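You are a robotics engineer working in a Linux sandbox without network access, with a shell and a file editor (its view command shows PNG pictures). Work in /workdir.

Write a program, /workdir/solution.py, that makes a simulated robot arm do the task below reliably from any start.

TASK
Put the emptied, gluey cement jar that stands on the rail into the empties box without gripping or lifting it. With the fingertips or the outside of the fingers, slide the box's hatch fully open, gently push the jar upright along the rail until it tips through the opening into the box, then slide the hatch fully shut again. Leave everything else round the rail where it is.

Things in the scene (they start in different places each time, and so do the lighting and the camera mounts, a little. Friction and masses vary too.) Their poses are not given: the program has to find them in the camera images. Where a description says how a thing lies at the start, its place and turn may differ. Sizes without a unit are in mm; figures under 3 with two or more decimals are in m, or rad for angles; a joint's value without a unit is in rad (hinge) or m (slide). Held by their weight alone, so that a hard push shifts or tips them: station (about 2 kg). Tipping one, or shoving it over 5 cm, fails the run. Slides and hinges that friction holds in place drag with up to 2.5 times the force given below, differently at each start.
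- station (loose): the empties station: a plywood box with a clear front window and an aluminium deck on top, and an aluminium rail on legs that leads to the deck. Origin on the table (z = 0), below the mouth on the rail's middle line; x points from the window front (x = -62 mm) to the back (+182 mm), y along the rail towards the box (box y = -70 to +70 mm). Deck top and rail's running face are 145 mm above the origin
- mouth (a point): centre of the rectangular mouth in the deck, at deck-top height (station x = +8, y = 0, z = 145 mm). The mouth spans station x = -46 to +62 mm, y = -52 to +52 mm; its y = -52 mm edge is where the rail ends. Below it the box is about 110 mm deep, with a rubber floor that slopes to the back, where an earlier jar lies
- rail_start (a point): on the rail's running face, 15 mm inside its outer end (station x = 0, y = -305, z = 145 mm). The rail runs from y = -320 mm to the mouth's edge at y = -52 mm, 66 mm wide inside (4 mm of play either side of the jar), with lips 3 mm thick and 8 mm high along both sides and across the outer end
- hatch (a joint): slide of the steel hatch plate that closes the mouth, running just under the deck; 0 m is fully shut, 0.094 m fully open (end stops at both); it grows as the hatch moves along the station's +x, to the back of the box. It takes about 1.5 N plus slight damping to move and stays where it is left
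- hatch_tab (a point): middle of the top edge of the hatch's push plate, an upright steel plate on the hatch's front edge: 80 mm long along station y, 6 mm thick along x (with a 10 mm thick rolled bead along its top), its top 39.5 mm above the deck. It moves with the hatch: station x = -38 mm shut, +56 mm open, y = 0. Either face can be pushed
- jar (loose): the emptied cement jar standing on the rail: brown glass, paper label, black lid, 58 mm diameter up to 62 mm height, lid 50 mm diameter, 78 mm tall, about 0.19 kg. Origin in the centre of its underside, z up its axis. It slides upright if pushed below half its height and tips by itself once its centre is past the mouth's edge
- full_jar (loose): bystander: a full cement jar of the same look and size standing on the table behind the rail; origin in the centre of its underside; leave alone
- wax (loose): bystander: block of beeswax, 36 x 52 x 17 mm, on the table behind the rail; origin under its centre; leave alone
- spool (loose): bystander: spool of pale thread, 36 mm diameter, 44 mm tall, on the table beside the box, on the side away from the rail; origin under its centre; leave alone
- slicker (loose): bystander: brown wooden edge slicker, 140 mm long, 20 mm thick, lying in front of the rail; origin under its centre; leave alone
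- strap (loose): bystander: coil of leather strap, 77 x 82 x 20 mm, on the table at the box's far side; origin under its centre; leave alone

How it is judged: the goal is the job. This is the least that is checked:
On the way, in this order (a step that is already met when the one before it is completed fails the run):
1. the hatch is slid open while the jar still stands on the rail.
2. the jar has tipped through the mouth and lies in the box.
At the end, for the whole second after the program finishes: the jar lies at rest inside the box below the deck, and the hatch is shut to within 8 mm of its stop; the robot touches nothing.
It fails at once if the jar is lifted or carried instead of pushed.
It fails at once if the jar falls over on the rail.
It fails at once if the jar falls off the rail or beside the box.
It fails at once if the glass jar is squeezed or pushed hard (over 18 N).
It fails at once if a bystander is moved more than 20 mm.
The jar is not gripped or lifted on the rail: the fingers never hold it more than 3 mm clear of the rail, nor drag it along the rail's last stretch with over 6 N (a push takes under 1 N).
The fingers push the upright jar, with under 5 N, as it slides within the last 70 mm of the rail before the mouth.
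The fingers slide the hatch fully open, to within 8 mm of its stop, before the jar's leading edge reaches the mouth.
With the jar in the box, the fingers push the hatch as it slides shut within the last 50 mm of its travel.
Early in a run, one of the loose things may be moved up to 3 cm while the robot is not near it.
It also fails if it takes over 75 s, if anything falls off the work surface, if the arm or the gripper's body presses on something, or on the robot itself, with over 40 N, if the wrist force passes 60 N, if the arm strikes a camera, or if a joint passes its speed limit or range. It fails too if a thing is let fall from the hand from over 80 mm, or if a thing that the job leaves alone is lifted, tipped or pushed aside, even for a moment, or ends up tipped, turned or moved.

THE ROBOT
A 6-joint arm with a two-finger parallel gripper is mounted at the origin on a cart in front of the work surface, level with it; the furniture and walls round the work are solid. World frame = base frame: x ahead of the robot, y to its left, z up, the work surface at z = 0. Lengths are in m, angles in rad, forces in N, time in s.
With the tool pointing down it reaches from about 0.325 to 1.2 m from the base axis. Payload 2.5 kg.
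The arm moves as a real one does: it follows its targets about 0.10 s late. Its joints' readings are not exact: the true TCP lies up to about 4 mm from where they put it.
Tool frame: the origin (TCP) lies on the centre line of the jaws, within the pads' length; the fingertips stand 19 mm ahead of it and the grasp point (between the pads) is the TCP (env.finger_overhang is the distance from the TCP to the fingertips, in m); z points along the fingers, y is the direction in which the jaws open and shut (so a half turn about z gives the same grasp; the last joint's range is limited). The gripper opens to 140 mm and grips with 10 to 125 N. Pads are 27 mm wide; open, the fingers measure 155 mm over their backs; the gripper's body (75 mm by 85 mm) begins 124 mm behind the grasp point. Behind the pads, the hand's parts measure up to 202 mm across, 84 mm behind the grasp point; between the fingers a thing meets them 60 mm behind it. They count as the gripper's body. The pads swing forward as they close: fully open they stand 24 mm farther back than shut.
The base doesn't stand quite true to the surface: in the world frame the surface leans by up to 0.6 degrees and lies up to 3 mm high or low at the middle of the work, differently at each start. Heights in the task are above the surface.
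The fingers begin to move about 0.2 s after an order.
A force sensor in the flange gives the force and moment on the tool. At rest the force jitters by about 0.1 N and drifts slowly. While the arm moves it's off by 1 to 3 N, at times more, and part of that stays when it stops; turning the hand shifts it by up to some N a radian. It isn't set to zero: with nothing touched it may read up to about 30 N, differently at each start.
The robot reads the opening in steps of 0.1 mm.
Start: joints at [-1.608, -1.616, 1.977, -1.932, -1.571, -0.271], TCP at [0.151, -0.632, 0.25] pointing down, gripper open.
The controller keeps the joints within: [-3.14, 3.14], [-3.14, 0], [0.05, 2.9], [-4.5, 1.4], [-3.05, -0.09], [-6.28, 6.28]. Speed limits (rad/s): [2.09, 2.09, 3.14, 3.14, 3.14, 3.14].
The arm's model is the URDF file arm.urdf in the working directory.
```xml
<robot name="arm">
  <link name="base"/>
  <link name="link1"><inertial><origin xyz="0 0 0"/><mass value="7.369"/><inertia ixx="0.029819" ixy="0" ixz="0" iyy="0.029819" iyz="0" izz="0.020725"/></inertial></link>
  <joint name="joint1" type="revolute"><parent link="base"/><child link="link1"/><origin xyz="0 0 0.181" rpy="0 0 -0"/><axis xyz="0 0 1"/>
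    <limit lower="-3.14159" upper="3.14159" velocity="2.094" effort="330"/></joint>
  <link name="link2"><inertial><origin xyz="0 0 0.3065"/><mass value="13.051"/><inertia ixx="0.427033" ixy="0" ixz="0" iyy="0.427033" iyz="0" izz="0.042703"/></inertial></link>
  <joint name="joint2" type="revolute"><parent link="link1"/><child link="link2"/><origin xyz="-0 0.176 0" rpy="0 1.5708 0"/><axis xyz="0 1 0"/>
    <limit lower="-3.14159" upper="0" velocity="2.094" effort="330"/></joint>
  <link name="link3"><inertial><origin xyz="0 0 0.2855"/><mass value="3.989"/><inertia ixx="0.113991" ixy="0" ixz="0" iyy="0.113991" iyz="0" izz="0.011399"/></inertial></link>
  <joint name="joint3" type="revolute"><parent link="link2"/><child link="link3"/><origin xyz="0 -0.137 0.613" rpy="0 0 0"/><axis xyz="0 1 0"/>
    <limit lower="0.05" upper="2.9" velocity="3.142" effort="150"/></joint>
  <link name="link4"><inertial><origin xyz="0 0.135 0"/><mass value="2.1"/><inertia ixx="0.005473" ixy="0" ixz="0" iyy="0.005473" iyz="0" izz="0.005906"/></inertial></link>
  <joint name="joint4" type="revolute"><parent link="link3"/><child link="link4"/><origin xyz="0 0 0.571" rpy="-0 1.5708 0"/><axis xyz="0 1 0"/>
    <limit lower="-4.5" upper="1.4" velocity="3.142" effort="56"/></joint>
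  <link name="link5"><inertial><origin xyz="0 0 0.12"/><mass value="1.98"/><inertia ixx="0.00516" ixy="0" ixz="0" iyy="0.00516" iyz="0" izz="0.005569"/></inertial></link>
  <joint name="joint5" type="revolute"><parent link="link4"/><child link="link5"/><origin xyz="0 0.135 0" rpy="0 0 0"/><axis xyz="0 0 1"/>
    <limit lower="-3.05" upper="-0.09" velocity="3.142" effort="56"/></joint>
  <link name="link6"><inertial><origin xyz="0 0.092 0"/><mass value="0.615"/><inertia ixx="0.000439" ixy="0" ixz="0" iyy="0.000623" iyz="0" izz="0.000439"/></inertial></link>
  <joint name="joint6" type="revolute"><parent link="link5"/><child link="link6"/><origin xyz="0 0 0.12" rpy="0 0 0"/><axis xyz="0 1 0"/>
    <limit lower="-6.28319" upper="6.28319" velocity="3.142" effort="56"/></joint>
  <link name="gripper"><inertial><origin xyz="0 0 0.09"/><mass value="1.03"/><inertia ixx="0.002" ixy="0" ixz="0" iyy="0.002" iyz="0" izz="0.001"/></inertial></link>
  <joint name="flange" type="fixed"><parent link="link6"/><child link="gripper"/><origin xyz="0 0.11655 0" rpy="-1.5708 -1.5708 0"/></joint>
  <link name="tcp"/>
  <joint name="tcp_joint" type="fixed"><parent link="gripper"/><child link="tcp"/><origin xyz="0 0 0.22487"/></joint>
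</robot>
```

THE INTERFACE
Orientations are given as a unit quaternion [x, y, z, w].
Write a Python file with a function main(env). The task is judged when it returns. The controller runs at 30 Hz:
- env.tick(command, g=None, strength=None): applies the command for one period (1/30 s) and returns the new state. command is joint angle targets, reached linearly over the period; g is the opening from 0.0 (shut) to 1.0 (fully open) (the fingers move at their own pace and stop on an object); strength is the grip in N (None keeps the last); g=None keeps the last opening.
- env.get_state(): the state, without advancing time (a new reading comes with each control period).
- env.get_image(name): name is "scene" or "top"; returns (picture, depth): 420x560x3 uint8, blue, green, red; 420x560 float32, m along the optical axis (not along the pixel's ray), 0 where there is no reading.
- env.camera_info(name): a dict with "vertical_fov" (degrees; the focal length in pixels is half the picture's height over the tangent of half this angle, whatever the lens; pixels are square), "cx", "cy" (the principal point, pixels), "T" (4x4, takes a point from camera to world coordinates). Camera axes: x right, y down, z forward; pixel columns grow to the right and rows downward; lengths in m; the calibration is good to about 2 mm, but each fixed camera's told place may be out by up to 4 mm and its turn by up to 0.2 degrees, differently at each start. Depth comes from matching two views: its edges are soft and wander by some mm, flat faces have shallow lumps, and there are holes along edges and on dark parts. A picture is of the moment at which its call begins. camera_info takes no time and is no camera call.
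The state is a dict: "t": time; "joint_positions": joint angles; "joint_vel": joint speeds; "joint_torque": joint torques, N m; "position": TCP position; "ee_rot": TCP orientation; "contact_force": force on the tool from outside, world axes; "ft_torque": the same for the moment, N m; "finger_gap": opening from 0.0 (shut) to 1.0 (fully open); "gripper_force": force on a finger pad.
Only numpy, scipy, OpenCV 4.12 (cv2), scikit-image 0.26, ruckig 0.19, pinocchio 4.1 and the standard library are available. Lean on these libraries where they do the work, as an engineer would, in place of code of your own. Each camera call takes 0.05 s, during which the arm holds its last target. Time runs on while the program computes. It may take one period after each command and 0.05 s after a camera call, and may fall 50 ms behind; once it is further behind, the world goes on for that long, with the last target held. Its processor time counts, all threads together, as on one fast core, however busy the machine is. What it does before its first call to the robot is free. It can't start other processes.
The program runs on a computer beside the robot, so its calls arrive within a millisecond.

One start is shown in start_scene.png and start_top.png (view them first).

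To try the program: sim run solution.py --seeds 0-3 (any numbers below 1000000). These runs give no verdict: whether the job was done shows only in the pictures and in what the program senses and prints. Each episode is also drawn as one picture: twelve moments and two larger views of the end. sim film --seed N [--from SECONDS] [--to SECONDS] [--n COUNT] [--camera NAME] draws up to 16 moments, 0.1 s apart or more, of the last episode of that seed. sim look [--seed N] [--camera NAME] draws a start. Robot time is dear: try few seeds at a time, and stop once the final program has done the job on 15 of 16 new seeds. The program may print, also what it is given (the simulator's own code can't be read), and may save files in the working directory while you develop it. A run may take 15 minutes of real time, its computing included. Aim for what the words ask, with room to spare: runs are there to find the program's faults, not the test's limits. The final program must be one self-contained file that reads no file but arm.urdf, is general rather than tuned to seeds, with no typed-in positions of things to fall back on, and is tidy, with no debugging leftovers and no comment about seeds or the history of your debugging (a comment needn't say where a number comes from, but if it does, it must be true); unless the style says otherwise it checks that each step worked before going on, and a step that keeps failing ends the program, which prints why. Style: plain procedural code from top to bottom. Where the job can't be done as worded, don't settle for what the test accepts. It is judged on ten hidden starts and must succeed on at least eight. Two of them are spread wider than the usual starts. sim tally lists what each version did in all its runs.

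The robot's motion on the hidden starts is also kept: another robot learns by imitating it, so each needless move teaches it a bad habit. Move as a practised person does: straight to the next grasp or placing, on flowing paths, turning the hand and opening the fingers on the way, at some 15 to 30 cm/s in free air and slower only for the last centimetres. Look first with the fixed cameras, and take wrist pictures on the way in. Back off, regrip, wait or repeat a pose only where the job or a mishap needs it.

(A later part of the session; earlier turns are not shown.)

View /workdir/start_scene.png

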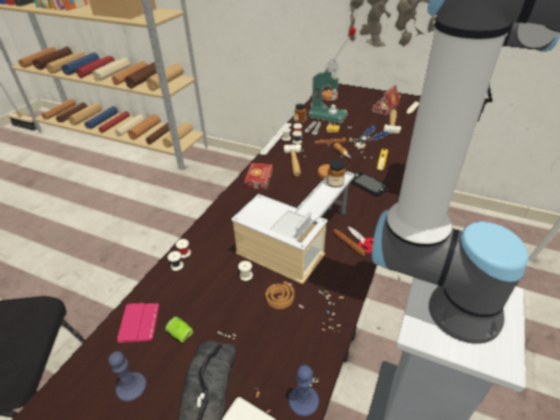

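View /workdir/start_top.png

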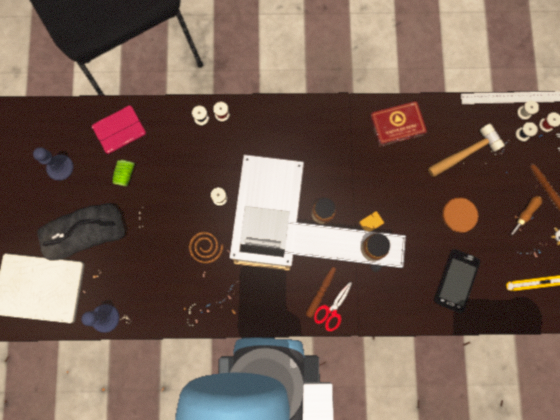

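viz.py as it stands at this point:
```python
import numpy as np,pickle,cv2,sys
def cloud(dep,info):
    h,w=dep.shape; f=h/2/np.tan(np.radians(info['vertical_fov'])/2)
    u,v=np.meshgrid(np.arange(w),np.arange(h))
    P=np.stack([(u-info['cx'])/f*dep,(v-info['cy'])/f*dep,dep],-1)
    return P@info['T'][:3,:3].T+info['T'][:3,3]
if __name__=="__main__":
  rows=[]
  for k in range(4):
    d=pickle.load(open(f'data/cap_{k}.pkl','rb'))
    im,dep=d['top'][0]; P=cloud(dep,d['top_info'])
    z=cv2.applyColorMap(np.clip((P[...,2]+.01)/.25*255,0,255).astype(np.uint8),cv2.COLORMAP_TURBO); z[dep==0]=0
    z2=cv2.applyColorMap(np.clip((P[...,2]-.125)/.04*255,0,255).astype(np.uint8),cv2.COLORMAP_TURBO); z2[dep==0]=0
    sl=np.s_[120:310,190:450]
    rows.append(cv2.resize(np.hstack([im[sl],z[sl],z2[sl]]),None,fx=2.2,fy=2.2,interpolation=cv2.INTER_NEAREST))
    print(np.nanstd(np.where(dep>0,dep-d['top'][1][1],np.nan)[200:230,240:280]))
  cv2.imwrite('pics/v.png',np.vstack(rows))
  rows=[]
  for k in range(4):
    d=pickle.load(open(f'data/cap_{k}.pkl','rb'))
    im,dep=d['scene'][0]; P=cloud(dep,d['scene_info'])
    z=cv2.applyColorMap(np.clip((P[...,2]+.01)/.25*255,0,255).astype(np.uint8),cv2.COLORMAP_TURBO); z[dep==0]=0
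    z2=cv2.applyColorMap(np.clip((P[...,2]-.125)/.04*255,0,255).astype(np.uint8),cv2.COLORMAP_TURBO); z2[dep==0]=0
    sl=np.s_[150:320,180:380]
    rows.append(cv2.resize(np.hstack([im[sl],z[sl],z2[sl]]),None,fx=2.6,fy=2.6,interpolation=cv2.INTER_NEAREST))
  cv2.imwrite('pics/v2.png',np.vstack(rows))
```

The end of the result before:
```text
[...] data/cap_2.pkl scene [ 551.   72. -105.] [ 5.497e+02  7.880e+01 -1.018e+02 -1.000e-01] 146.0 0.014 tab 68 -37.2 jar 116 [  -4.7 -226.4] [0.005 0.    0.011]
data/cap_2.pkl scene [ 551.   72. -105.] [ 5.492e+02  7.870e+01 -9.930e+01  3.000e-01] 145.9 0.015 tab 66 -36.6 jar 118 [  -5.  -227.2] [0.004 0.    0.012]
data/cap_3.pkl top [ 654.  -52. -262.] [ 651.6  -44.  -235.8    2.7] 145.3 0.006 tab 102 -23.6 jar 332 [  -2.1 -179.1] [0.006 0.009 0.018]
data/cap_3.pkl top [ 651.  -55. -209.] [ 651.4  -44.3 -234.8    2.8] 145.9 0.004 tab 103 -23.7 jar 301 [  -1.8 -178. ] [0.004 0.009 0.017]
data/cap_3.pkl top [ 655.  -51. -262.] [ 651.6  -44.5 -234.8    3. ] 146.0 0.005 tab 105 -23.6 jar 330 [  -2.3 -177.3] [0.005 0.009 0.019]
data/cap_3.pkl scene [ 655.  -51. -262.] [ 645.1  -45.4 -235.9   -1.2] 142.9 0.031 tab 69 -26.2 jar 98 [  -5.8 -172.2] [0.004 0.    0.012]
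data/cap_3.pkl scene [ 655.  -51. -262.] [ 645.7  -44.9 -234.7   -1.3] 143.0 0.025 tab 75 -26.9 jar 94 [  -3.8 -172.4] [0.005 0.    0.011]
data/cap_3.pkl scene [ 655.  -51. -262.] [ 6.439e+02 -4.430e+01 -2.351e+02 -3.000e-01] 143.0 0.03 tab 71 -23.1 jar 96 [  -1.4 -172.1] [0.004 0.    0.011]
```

```bash
cd /workdir; cat > solution.py <<'E'
"""Slide the hatch open, push the emptied jar along the rail into the box, slide the hatch shut.

All pushing is done with the shut fingers. A hand pose is [x, y, z, yaw, lean] of the fingertips in
the world; a station pose is [x, y, deck height, yaw]. Places on the station are given as its x, its
y and the height above the deck.
"""
import cv2
import numpy as np
import pinocchio as pin
from scipy.optimize import least_squares
from scipy.spatial.transform import Rotation

# The station and the jar. Rectangles are (x min, x max, y min, y max).
DECK_Z = 0.145
DECK = (-0.062, 0.182, -0.070, 0.070)
RAIL = (-0.036, 0.036, -0.323, -0.052)
MOUTH = (-0.046, 0.062, -0.052, 0.052)
OUTLINE_CENTROID = np.array([0.039, -0.068])
TAB_SHUT, TAB_OPEN = -0.038, 0.056
TAB_HEIGHT = 0.0395
JAR_RADIUS, JAR_HEIGHT = 0.029, 0.078

# The hand at work.
TAB_REACH = 0.0135 + 0.005      # half a pad's width and half the tab's bead
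JAR_REACH = 0.0075 + JAR_RADIUS  # a finger's thickness and the jar's radius
GAP = 0.018                     # room left when the fingers go down beside a thing
PUSH_HEIGHT = 0.020
OVER_TAB = TAB_HEIGHT + 0.028
OVER_JAR = JAR_HEIGHT + 0.030
LEAN = np.radians(12)           # the fingertips lead, so that only they touch the jar

# Motion.
PERIOD = 1 / 30
TRAVEL, APPROACH, SLIDE, TOUCH, FEEL = 0.28, 0.15, 0.08, 0.04, 0.015
TURN_RATE = 0.9
SMOOTHING = np.hanning(17)[1:-1] / np.hanning(17).sum()

# Forces.
STOP_RISE = 2.5
BUMP_FORCE = 9.0

TRIES = 3

MODEL = pin.buildModelFromUrdf("arm.urdf")
DATA = MODEL.createData()
TCP = MODEL.getFrameId("tcp")


class StepFailed(Exception):
    """A step of the job cannot be done; the message says why."""


# ---------------------------------------------------------------- seeing

def take_cloud(env, camera):
    """The world points that a camera sees round the height of the work, and the camera's place."""
    _, depth = env.get_image(camera)
    info = env.camera_info(camera)
    focal = depth.shape[0] / 2 / np.tan(np.radians(info["vertical_fov"]) / 2)
    rows, cols = np.nonzero(depth > 0)
    d = depth[rows, cols]
    points = np.column_stack([(cols - info["cx"]) / focal * d, (rows - info["cy"]) / focal * d, d])
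    eye = info["T"][:3, 3]
    points = points @ info["T"][:3, :3].T + eye
    radius = np.hypot(points[:, 0], points[:, 1])
    return points[(points[:, 2] > -0.02) & (points[:, 2] < 0.3) & (radius > 0.25) & (radius < 1.2)], eye


def turn(yaw):
    return np.array([[np.cos(yaw), -np.sin(yaw), 0], [np.sin(yaw), np.cos(yaw), 0], [0, 0, 1]])


def in_station(station, points):
    return (points - station[:3]) @ turn(station[3])


def outside_of(rectangle, p):
    """How far each point lies outside a rectangle; negative inside it."""
    x0, x1, y0, y1 = rectangle
    return np.maximum(np.maximum(x0 - p[:, 0], p[:, 0] - x1), np.maximum(y0 - p[:, 1], p[:, 1] - y1))


def outside_outline(p):
    return np.minimum(outside_of(DECK, p), outside_of(RAIL, p))


def guess_station(points):
    """Lay the outline of deck and rail over the largest patch at deck height."""
    patch = points[np.abs(points[:, 2] - DECK_Z) < 0.015]
    if len(patch) < 500:
        return None
    cells = ((patch[:, :2] - patch[:, :2].min(axis=0)) / 0.008).astype(int)
    grid = np.zeros(cells.max(axis=0) + 1, np.uint8)
    grid[cells[:, 0], cells[:, 1]] = 1
    _, labels, stats, _ = cv2.connectedComponentsWithStats(grid)
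    patch = patch[labels[cells[:, 0], cells[:, 1]] == 1 + np.argmax(stats[1:, cv2.CC_STAT_AREA])][::10]
    guesses = [np.r_[patch.mean(axis=0) - turn(yaw)[:, :2] @ OUTLINE_CENTROID, yaw]
               for yaw in np.radians(np.arange(-180, 180, 3))]
    return min(guesses, key=lambda g: np.maximum(outside_outline(in_station(g, patch)), 0).mean())


def fit_station(points, eye, guess):
    """Refine a station pose, or return None if the station is not seen there.

    Points at deck height belong inside the outline, and sight lines that pass deck height belong
    outside it. Whatever stands higher, such as the arm, only hides edges and is left out.
    """
    p = in_station(guess, points)
    near = (outside_outline(p) < 0.25) & (p[:, 2] < 0.02)
    points, p = points[near], p[near]
    flat = (outside_outline(p) < -0.01) & (outside_of(MOUTH, p) > 0) & (p[:, 2] > -0.02)
    if flat.sum() < 300:
        return None
    deck_z = np.median(points[flat, 2])
    on_deck = points[np.abs(points[:, 2] - deck_z) < 0.008]
    lower = points[points[:, 2] < deck_z - 0.008]
    passing = eye + (lower - eye) * ((deck_z - eye[2]) / (lower[:, 2:] - eye[2]))
    marks = np.vstack([on_deck, passing])
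    side = np.r_[np.ones(len(on_deck)), -np.ones(len(passing))]

    def misfit(v, marks, side):
        p = in_station(np.array([v[0], v[1], deck_z, v[2]]), marks)
        return np.maximum(side * (outside_outline(p) + v[3]) + 0.003, 0)

    v = np.array([guess[0], guess[1], guess[3], 0.0])  # x, y, yaw, shrinkage by soft depth edges
    for band, stride in ((0.045, 8), (0.016, 2), (0.014, 1)):
        p = in_station(np.array([v[0], v[1], deck_z, v[2]]), marks)
        edge = (np.abs(outside_outline(p)) < band) & ((side > 0) | (outside_of(MOUTH, p) > 0.008))
        if edge.sum() < 300:
            return None
        fit = least_squares(misfit, v, args=(marks[edge][::stride], side[edge][::stride]), loss="soft_l1",
                            f_scale=0.004, x_scale=[1, 1, 5, 1], xtol=1e-4, ftol=1e-4)
        v = fit.x
    if np.mean(fit.fun > 0.007) > 0.1 or abs(v[3]) > 0.008:
        return None
    return np.array([v[0], v[1], deck_z, v[2]])


def find_tab(p):
    """Station x of the hatch's tab, or None."""
    tab = (outside_of(MOUTH, p) < 0.008) & (np.abs(p[:, 1]) < 0.035) & (np.abs(p[:, 2] - 0.033) < 0.012)
    return np.median(p[tab, 0]) if tab.sum() >= 12 else None


def find_jar(p):
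    """Station y of the jar standing on the rail, found by its lid, or None."""
    lid = (outside_of(RAIL, p) < 0) & (np.abs(p[:, 2] - JAR_HEIGHT) < 0.009)
    return np.median(p[lid, 1]) if lid.sum() >= 25 else None


def first_look(env):
    """Find the station with both cameras. Their mean is taken as true; each keeps its offset from it."""
    for _ in range(TRIES):
        top_points, top_eye = take_cloud(env, "top")
        guess = guess_station(top_points)
        top = None if guess is None else fit_station(top_points, top_eye, guess)
        if top is None:
            continue
        scene = fit_station(*take_cloud(env, "scene"), top)
        p = in_station(top, top_points)
        tab, jar = find_tab(p), find_jar(p)
        if scene is not None and tab is not None and jar is not None:
            station = (top + scene) / 2
            return {"station": station, "tab": tab, "jar": jar,
                    "offsets": {"scene": scene - station, "top": top - station}}
    raise StepFailed("the cameras do not find the station with its hatch tab and the jar on its rail")


def look(env, work):
    """Bring the station, the tab and the jar (None if it is not on the rail) up to date.

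    Returns what is seen, in station coordinates.
    """
    for camera in ("scene", "top") * TRIES:
        points, eye = take_cloud(env, camera)
        offset = work["offsets"][camera]
        seen = fit_station(points, eye, work["station"] + offset)
        if seen is None:
            continue
        p = in_station(seen, points)
        tab = find_tab(p)
        if tab is None:
            continue
        shift = seen - offset - work["station"]
        if np.hypot(shift[0], shift[1]) > 0.003 or abs(shift[3]) > 0.02:
            work["station"] = seen - offset
        work["tab"], work["jar"] = tab, find_jar(p)
        print("look", camera, round(env.get_state()["t"], 2), (shift * 1000).round(1), tab, work["jar"])
        return p
    raise StepFailed("the cameras have lost the station or its hatch tab")


# ---------------------------------------------------------------- moving

def start_arm(env):
    """The arm's motion state: the joint targets and the latest poses asked for."""
    state = env.get_state()
    rotation = Rotation.from_quat(state["ee_rot"]).as_matrix()
    tips = state["position"] + env.finger_overhang * rotation[:, 2]
    pose = np.r_[tips, np.arctan2(rotation[1, 0], rotation[0, 0]), 0.0]
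    return {"joints": np.array(state["joint_positions"]), "trail": np.tile(pose, (len(SMOOTHING), 1))}


def solve_joints(env, pose, joints):
    rotation = Rotation.from_euler("xz", [np.pi + pose[4], pose[3]]).as_matrix()
    goal = pin.SE3(rotation, pose[:3] - env.finger_overhang * rotation[:, 2])
    for _ in range(20):
        pin.framesForwardKinematics(MODEL, DATA, joints)
        error = pin.log6(DATA.oMf[TCP].actInv(goal)).vector
        if np.linalg.norm(error) < 1e-6:
            if np.all(joints > MODEL.lowerPositionLimit) and np.all(joints < MODEL.upperPositionLimit):
                return joints
            break
        joints = joints + np.linalg.solve(pin.computeFrameJacobian(MODEL, DATA, joints, TCP), error)
    raise StepFailed(f"the arm cannot reach {pose[:3].round(3)}")


def step(env, arm, pose):
    """Run one period. The arm is sent a running mean of the poses asked for, which rounds the
    corners of a path and softens every change of speed."""
    arm["trail"] = np.vstack([arm["trail"][1:], pose])
    arm["joints"] = solve_joints(env, SMOOTHING @ arm["trail"], arm["joints"])
    return env.tick(arm["joints"], g=0.0)


def line(arm, goal, speed):
    """Poses, one per period, from the last one asked for to the goal."""
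    start = arm["trail"][-1]
    duration = max(np.linalg.norm(goal[:3] - start[:3]) / speed, np.abs(goal[3:] - start[3:]).max() / TURN_RATE)
    return np.linspace(start, goal, int(np.ceil(duration / PERIOD)) + 1)[1:]


def move(env, arm, goal, speed):
    """Head for a pose. The arm is still under way on return, so the next move flows on from it."""
    for pose in line(arm, goal, speed):
        step(env, arm, pose)


def settle(env, arm):
    for _ in range(len(SMOOTHING) + 3):
        step(env, arm, arm["trail"][-1])


def at(work, x, y, height):
    """The hand pose with the fingertips at a place on the station and the jaws along the rail."""
    station = work["station"]
    return np.r_[station[:3] + turn(station[3]) @ [x, y, height], station[3], -LEAN]


def tips_in_station(env, work):
    state = env.get_state()
    tips = state["position"] + Rotation.from_quat(state["ee_rot"]).apply([0, 0, env.finger_overhang])
    return in_station(work["station"], tips)


# ---------------------------------------------------------------- the job

def slide_hatch(env, arm, work, stop):
    """From above the tab's near side, go down and push the tab until its end stop is felt."""
    way = np.sign(stop)
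    axis = way * turn(work["station"][3])[:, 0]
    beside = work["tab"] - way * (TAB_REACH + GAP)
    end = stop - way * TAB_REACH
    move(env, arm, at(work, beside, 0, OVER_TAB), APPROACH)
    move(env, arm, at(work, beside, 0, PUSH_HEIGHT), 0.10)
    move(env, arm, at(work, beside + way * (GAP + 0.005), 0, PUSH_HEIGHT), 0.05)
    move(env, arm, at(work, end - way * 0.018, 0, PUSH_HEIGHT), SLIDE)
    forces = []
    for pose in line(arm, at(work, end + way * 0.02, 0, PUSH_HEIGHT), FEEL):
        forces.append(-step(env, arm, pose)["contact_force"] @ axis)
        if len(forces) > 14 and forces[-1] > np.median(forces[-14:-4]) + STOP_RISE:
            break
    here = tips_in_station(env, work)[0]
    print("stop", round(env.get_state()["t"], 2), (here - end) * 1000)
    arm["trail"][:] = at(work, here - way * 0.001, 0, PUSH_HEIGHT)
    move(env, arm, at(work, here - way * 0.012, 0, PUSH_HEIGHT + 0.008), SLIDE)
    return here - way * 0.012


def main(env):
    work = first_look(env)
    print(work)
    arm = start_arm(env)
    start = arm["trail"][-1]

    goal = at(work, work["tab"] - TAB_REACH - GAP, -0.04, OVER_JAR + 0.02)
    move(env, arm, goal, TRAVEL)
    move(env, arm, at(work, work["tab"] - TAB_REACH - GAP, 0, OVER_TAB), APPROACH)
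    look(env, work)
    x = slide_hatch(env, arm, work, TAB_OPEN)

    move(env, arm, at(work, 0, work["jar"] + 0.08, OVER_JAR), 0.22)
    move(env, arm, at(work, 0, work["jar"] - JAR_REACH - GAP, OVER_JAR), 0.22)
    look(env, work)
    behind = work["jar"] - JAR_REACH - GAP
    move(env, arm, at(work, 0, behind, OVER_JAR), APPROACH)
    move(env, arm, at(work, 0, behind, PUSH_HEIGHT), APPROACH)
    move(env, arm, at(work, 0, behind + GAP + 0.008, PUSH_HEIGHT), TOUCH)
    brink = MOUTH[2] - JAR_REACH
    move(env, arm, at(work, 0, brink - 0.02, PUSH_HEIGHT), SLIDE)
    move(env, arm, at(work, 0, brink + 0.016, PUSH_HEIGHT), TOUCH)
    settle(env, arm)
    look(env, work)

    move(env, arm, at(work, 0.03, -0.065, OVER_TAB), APPROACH)
    slide_hatch(env, arm, work, TAB_SHUT)
    move(env, arm, at(work, 0.01, 0, OVER_JAR), APPROACH)
    settle(env, arm)
    look(env, work)
E
cat > dev.py <<'E'
import sys,pickle,os,time,numpy as np
sys.path.insert(0,'/workdir')
import solution
class W:
    def __init__(s,e): s.e=e; s.log=[]; s.im=[]; s.finger_overhang=e.finger_overhang
    def tick(s,c,g=None,strength=None):
        st=s.e.tick(c,g=g,strength=strength); s.log.append((np.array(c),st)); return st
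    def get_state(s): return s.e.get_state()
    def camera_info(s,n): return s.e.camera_info(n)
    def get_image(s,n):
        t=s.e.get_state()['t']; r=s.e.get_image(n); s.im.append((t,n,r,s.e.camera_info(n))); return r
def main(env):
    w=W(env)
    try: solution.main(w)
    finally:
        tag=int(abs(w.im[0][3]['T'][0,3])*1e6)
        pickle.dump((w.log,w.im),open(f'/workdir/data/run_{tag}.pkl','wb')); print('tag',tag)
E
python3 -c "
import solution as s,numpy as np
from scipy.spatial.transform import Rotation as R
print(R.from_euler('xz',[np.pi-s.LEAN,0]).as_matrix().round(2))"
```

```text
[[ 1.    0.    0.  ]
 [ 0.   -0.98 -0.21]
 [ 0.    0.21 -0.98]]
```

```bash
cd /workdir; sed -i 's/station\[3\], -LEAN\]/station[3], LEAN]/' solution.py; sim run dev.py --seeds 0; ls pics data
```

```text
seed 0: ran (19.31 s, 0.11 s of it while the program computed)
  peaks (forces smoothed over 0.04 s; joint_speed as a share of its limit): {'wrist_N': 6.31, 'joint_speed': 0.25}
  printed:
    {'station': array([ 0.64796244, -0.04451084,  0.14450902, -0.23404431]), 'tab': np.float64(-0.02398537944267278), 'jar': np.float64(-0.1792393533380669), 'offsets': {'scene': array([-0.00376427, -0.00057524, -0.00124004,  0.00230049]), 'top': array([ 0.00376427,  0.00057524,  0.00124004, -0.00230049])}}
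    look scene 3.24 [-0.8 -0.6  0.4  0.5] -0.02451528561921043 -0.1706574306438878
    stop 6.88 4.927336983356602
    look scene 8.36 [ 1.1 -0.1 -0.4 -1.6] 0.05522470607405275 -0.17084965347064052
    look scene 12.41 [ 1.2 -0.1 -0.3 -3.8] 0.055734226922562455 -0.0802912026025579
    stop 16.54 4.5012853235263455
    look scene 17.96 [ 0.2  0.1 -0.2 -0.1] -0.039593183948613775 None
    tag 326777
seed 0 drawn, picture: /workdir/pics/film_5_0.png
1 run
data:
cap_0.pkl
cap_1.pkl
cap_2.pkl
cap_3.pkl
run_326777.pkl

pics:
film_5_0.png
look_1.png
look_2.png
look_3.png
v.png
v2.png
```

View /workdir/pics/film_5_0.png

```bash
cd /workdir; python3 -c "import matplotlib" ; cat > plot.py <<'E'
import pickle,sys,numpy as np,cv2
import solution as s
from scipy.spatial.transform import Rotation as R
def load(tag):
    log,im=pickle.load(open(f'data/run_{tag}.pkl','rb'))
    class E:
        i=0
        def get_image(e,n):
            e.c=[x for x in im if x[1]==n][0]; return e.c[2]
        def camera_info(e,n): return e.c[3]
    st=s.first_look(E())['station']
    t=np.array([l[1]['t'] for l in log])
    tips=np.array([s.in_station(st,l[1]['position']+R.from_quat(l[1]['ee_rot']).apply([0,0,.019])) for l in log])
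    F=np.array([l[1]['contact_force'] for l in log])@s.turn(st[3])
    return t,tips,F-F[0],im,st
def panel(t,Y,lo,hi,grid,name,h=300,w=1800):
    im=np.full((h,w,3),255,np.uint8)
    X=(t/t[-1]*(w-1)).astype(int)
    for k in range(int(t[-1])+1): x=int(k/t[-1]*(w-1)); cv2.line(im,(x,0),(x,h),(220,220,220)); cv2.putText(im,str(k),(x,h-3),0,.4,(0,0,0))
    for g in np.arange(lo,hi,grid): y=int((hi-g)/(hi-lo)*h); cv2.line(im,(0,y),(w,y),(220,220,220)); cv2.putText(im,f'{g:g}',(0,y),0,.4,(0,0,0))
    for y,c in zip(Y.T,[(0,0,255),(0,150,0),(255,0,0)]): cv2.polylines(im,[np.c_[X,((hi-y)/(hi-lo)*h).astype(int)].astype(np.int32)],False,c,1,cv2.LINE_AA)
    cv2.putText(im,name,(60,15),0,.5,(0,0,0)); return im
if __name__=='__main__':
    out=[]
    for tag in sys.argv[1:]:
        t,tips,F,im,st=load(tag)
        v=np.linalg.norm(np.gradient(tips,t,axis=0),axis=1)[:,None]
        if len(sys.argv)==2: out+=[panel(t,tips*1000,-300,150,50,'tips'),panel(t,v*100,0,40,5,'speed',200)]
        out+=[panel(t,F,-10,10,2,'F '+tag,400 if len(sys.argv)==2 else 300)]
    cv2.imwrite('pics/v.png',np.vstack(out))
E
python3 plot.py 326777
```

View /workdir/pics/v.png

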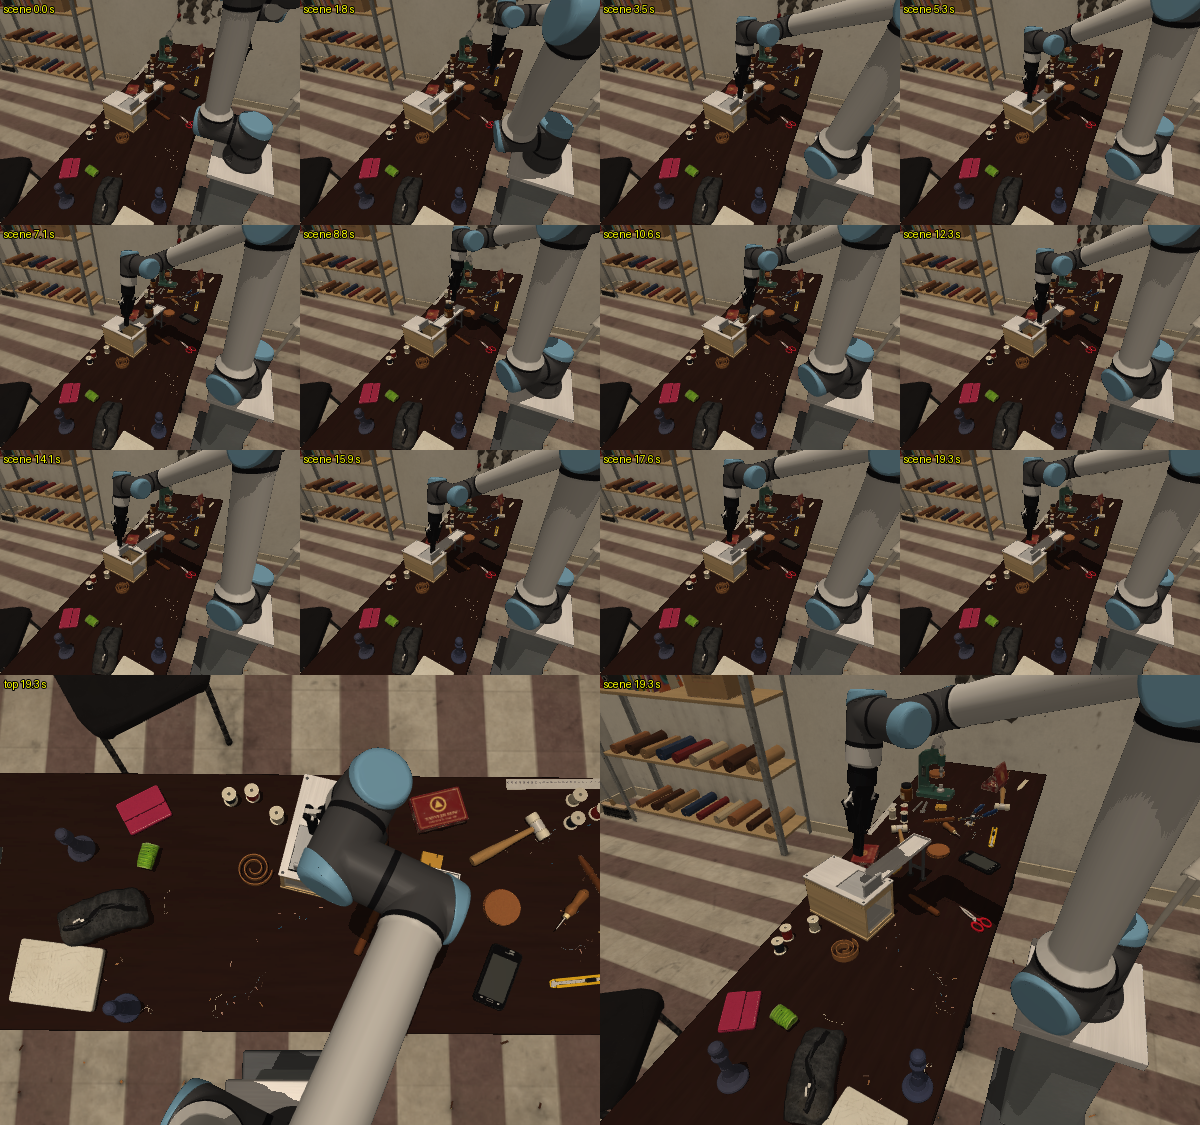

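```text
Traceback (most recent call last):
  File "<string>", line 1, in <module>
    import matplotlib
ModuleNotFoundError: No module named 'matplotlib'
```

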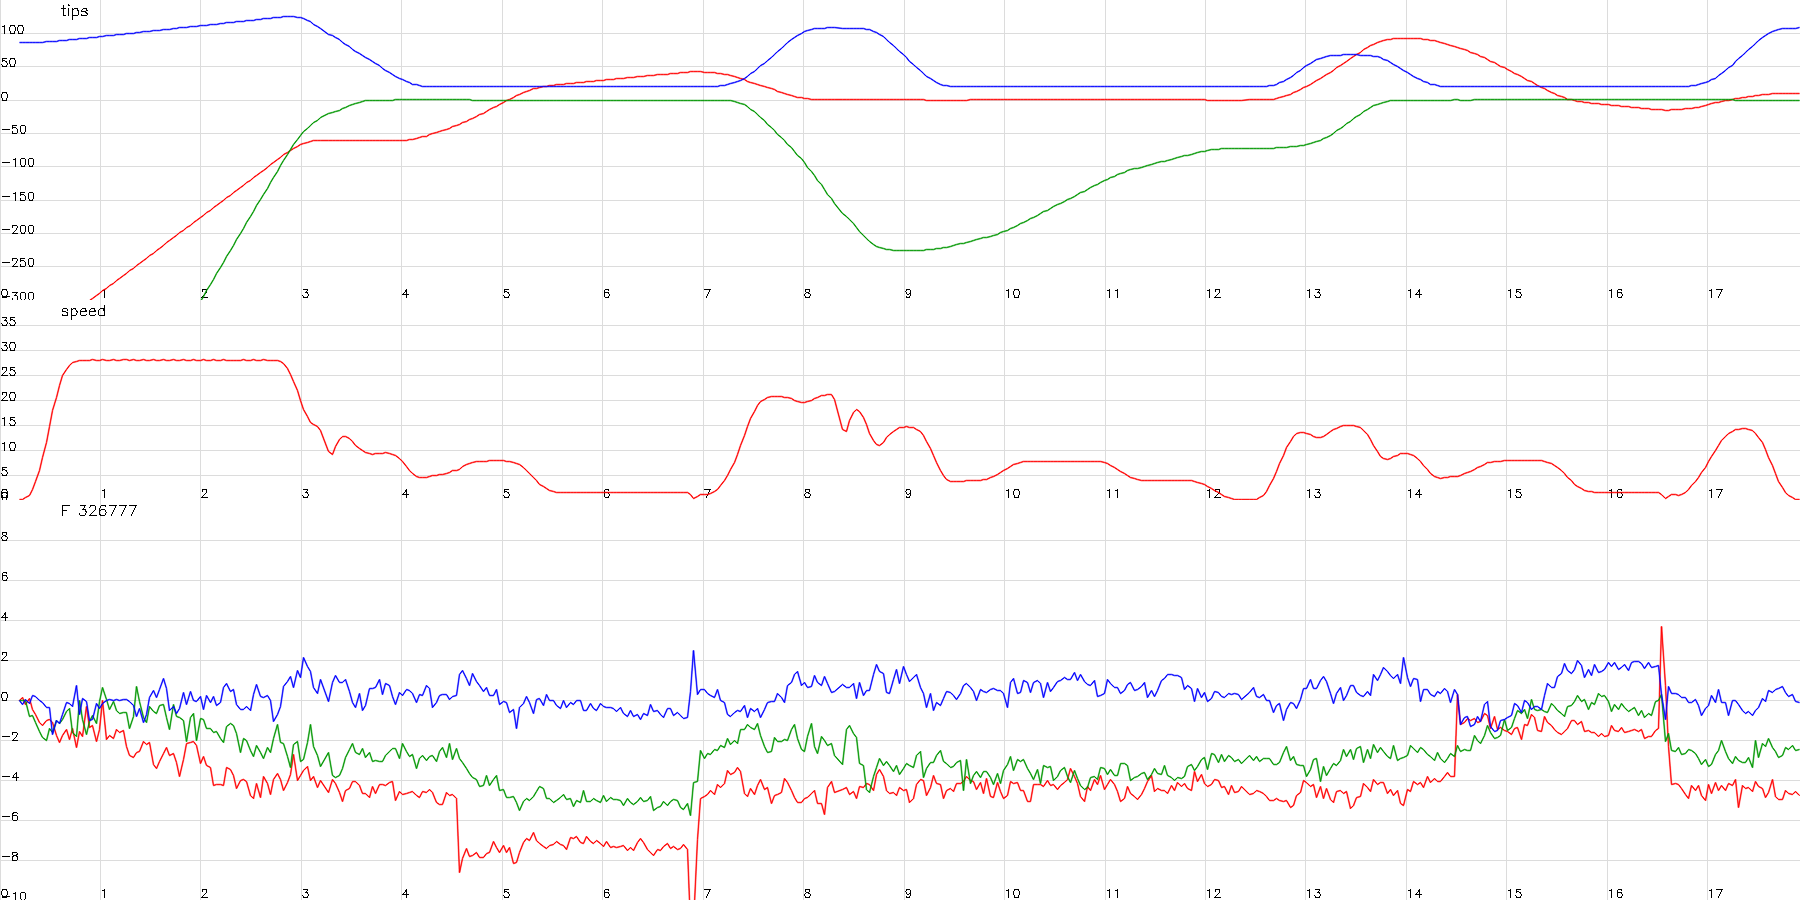

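```bash
cd /workdir; sim film --seed 0 --from 11.2 --to 12.3 --n 12; sim film --seed 0 --from 9 --to 12 --n 4 --camera side
```

```text
picture: /workdir/pics/part_0_0.png
refused: cameras: scene, top
```

View /workdir/pics/part_0_0.png

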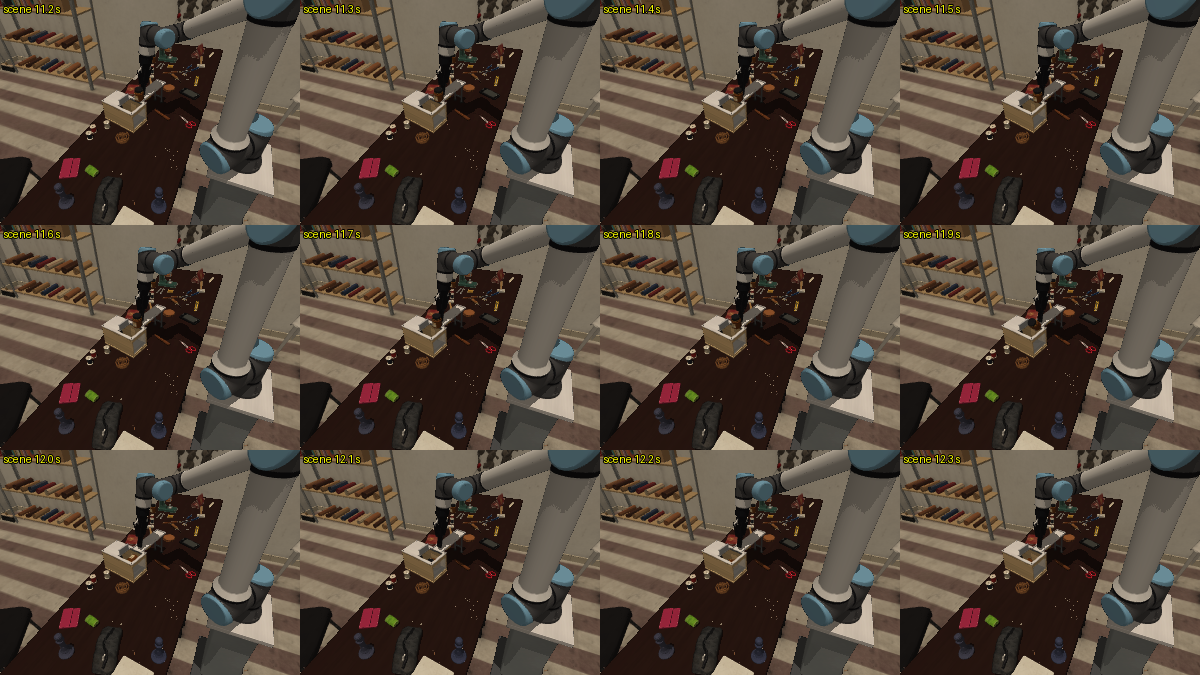

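```bash
cd /workdir; cat > zoom.py <<'E'
import sys,cv2,numpy as np,plot,solution as s
t,tips,F,im,st=plot.load(sys.argv[1])
a=[];b=[]
for (tt,n,(rgb,dep),info) in im:
    if n!='scene': continue
    class E:
        def get_image(e,n): return rgb,dep
        def camera_info(e,n): return info
    P,eye=s.take_cloud(E(),n); fit=s.fit_station(P,eye,st)
    c=np.linalg.inv(info['T'])@np.r_[st[:3]+s.turn(st[3])@[0,-.08,.04],1]; f=210/np.tan(np.radians(info['vertical_fov']/2))
    u,v=int(c[0]/c[2]*f+info['cx']),int(c[1]/c[2]*f+info['cy'])
    z=cv2.resize((255*(rgb[v-60:v+60,u-60:u+60]/255)**.7).astype(np.uint8),(380,380),interpolation=cv2.INTER_CUBIC); cv2.putText(z,f'{tt:.2f}',(5,15),0,.5,(0,255,255))
    p=s.in_station(fit if fit is not None else st,P); k=(abs(p[:,0]-.01)<.055)
    g=np.zeros((380,380,3),np.uint8)
    for q in p[k]: cv2.circle(g,(int(280+q[1]*1000),int(250-q[2]*1000)),0,(255,255,255))
    tp=tips[np.argmin(abs(t-tt))]; cv2.circle(g,(int(280+tp[1]*1000),int(250-tp[2]*1000)),3,(0,0,255))
    a.append(np.vstack([z,g]))
while len(a)%5: a.append(a[0]*0)
cv2.imwrite('pics/v2.png',np.vstack([np.hstack(a[i:i+5]) for i in range(0,len(a),5)]))
E
python3 zoom.py 326777
```

View /workdir/pics/v2.png

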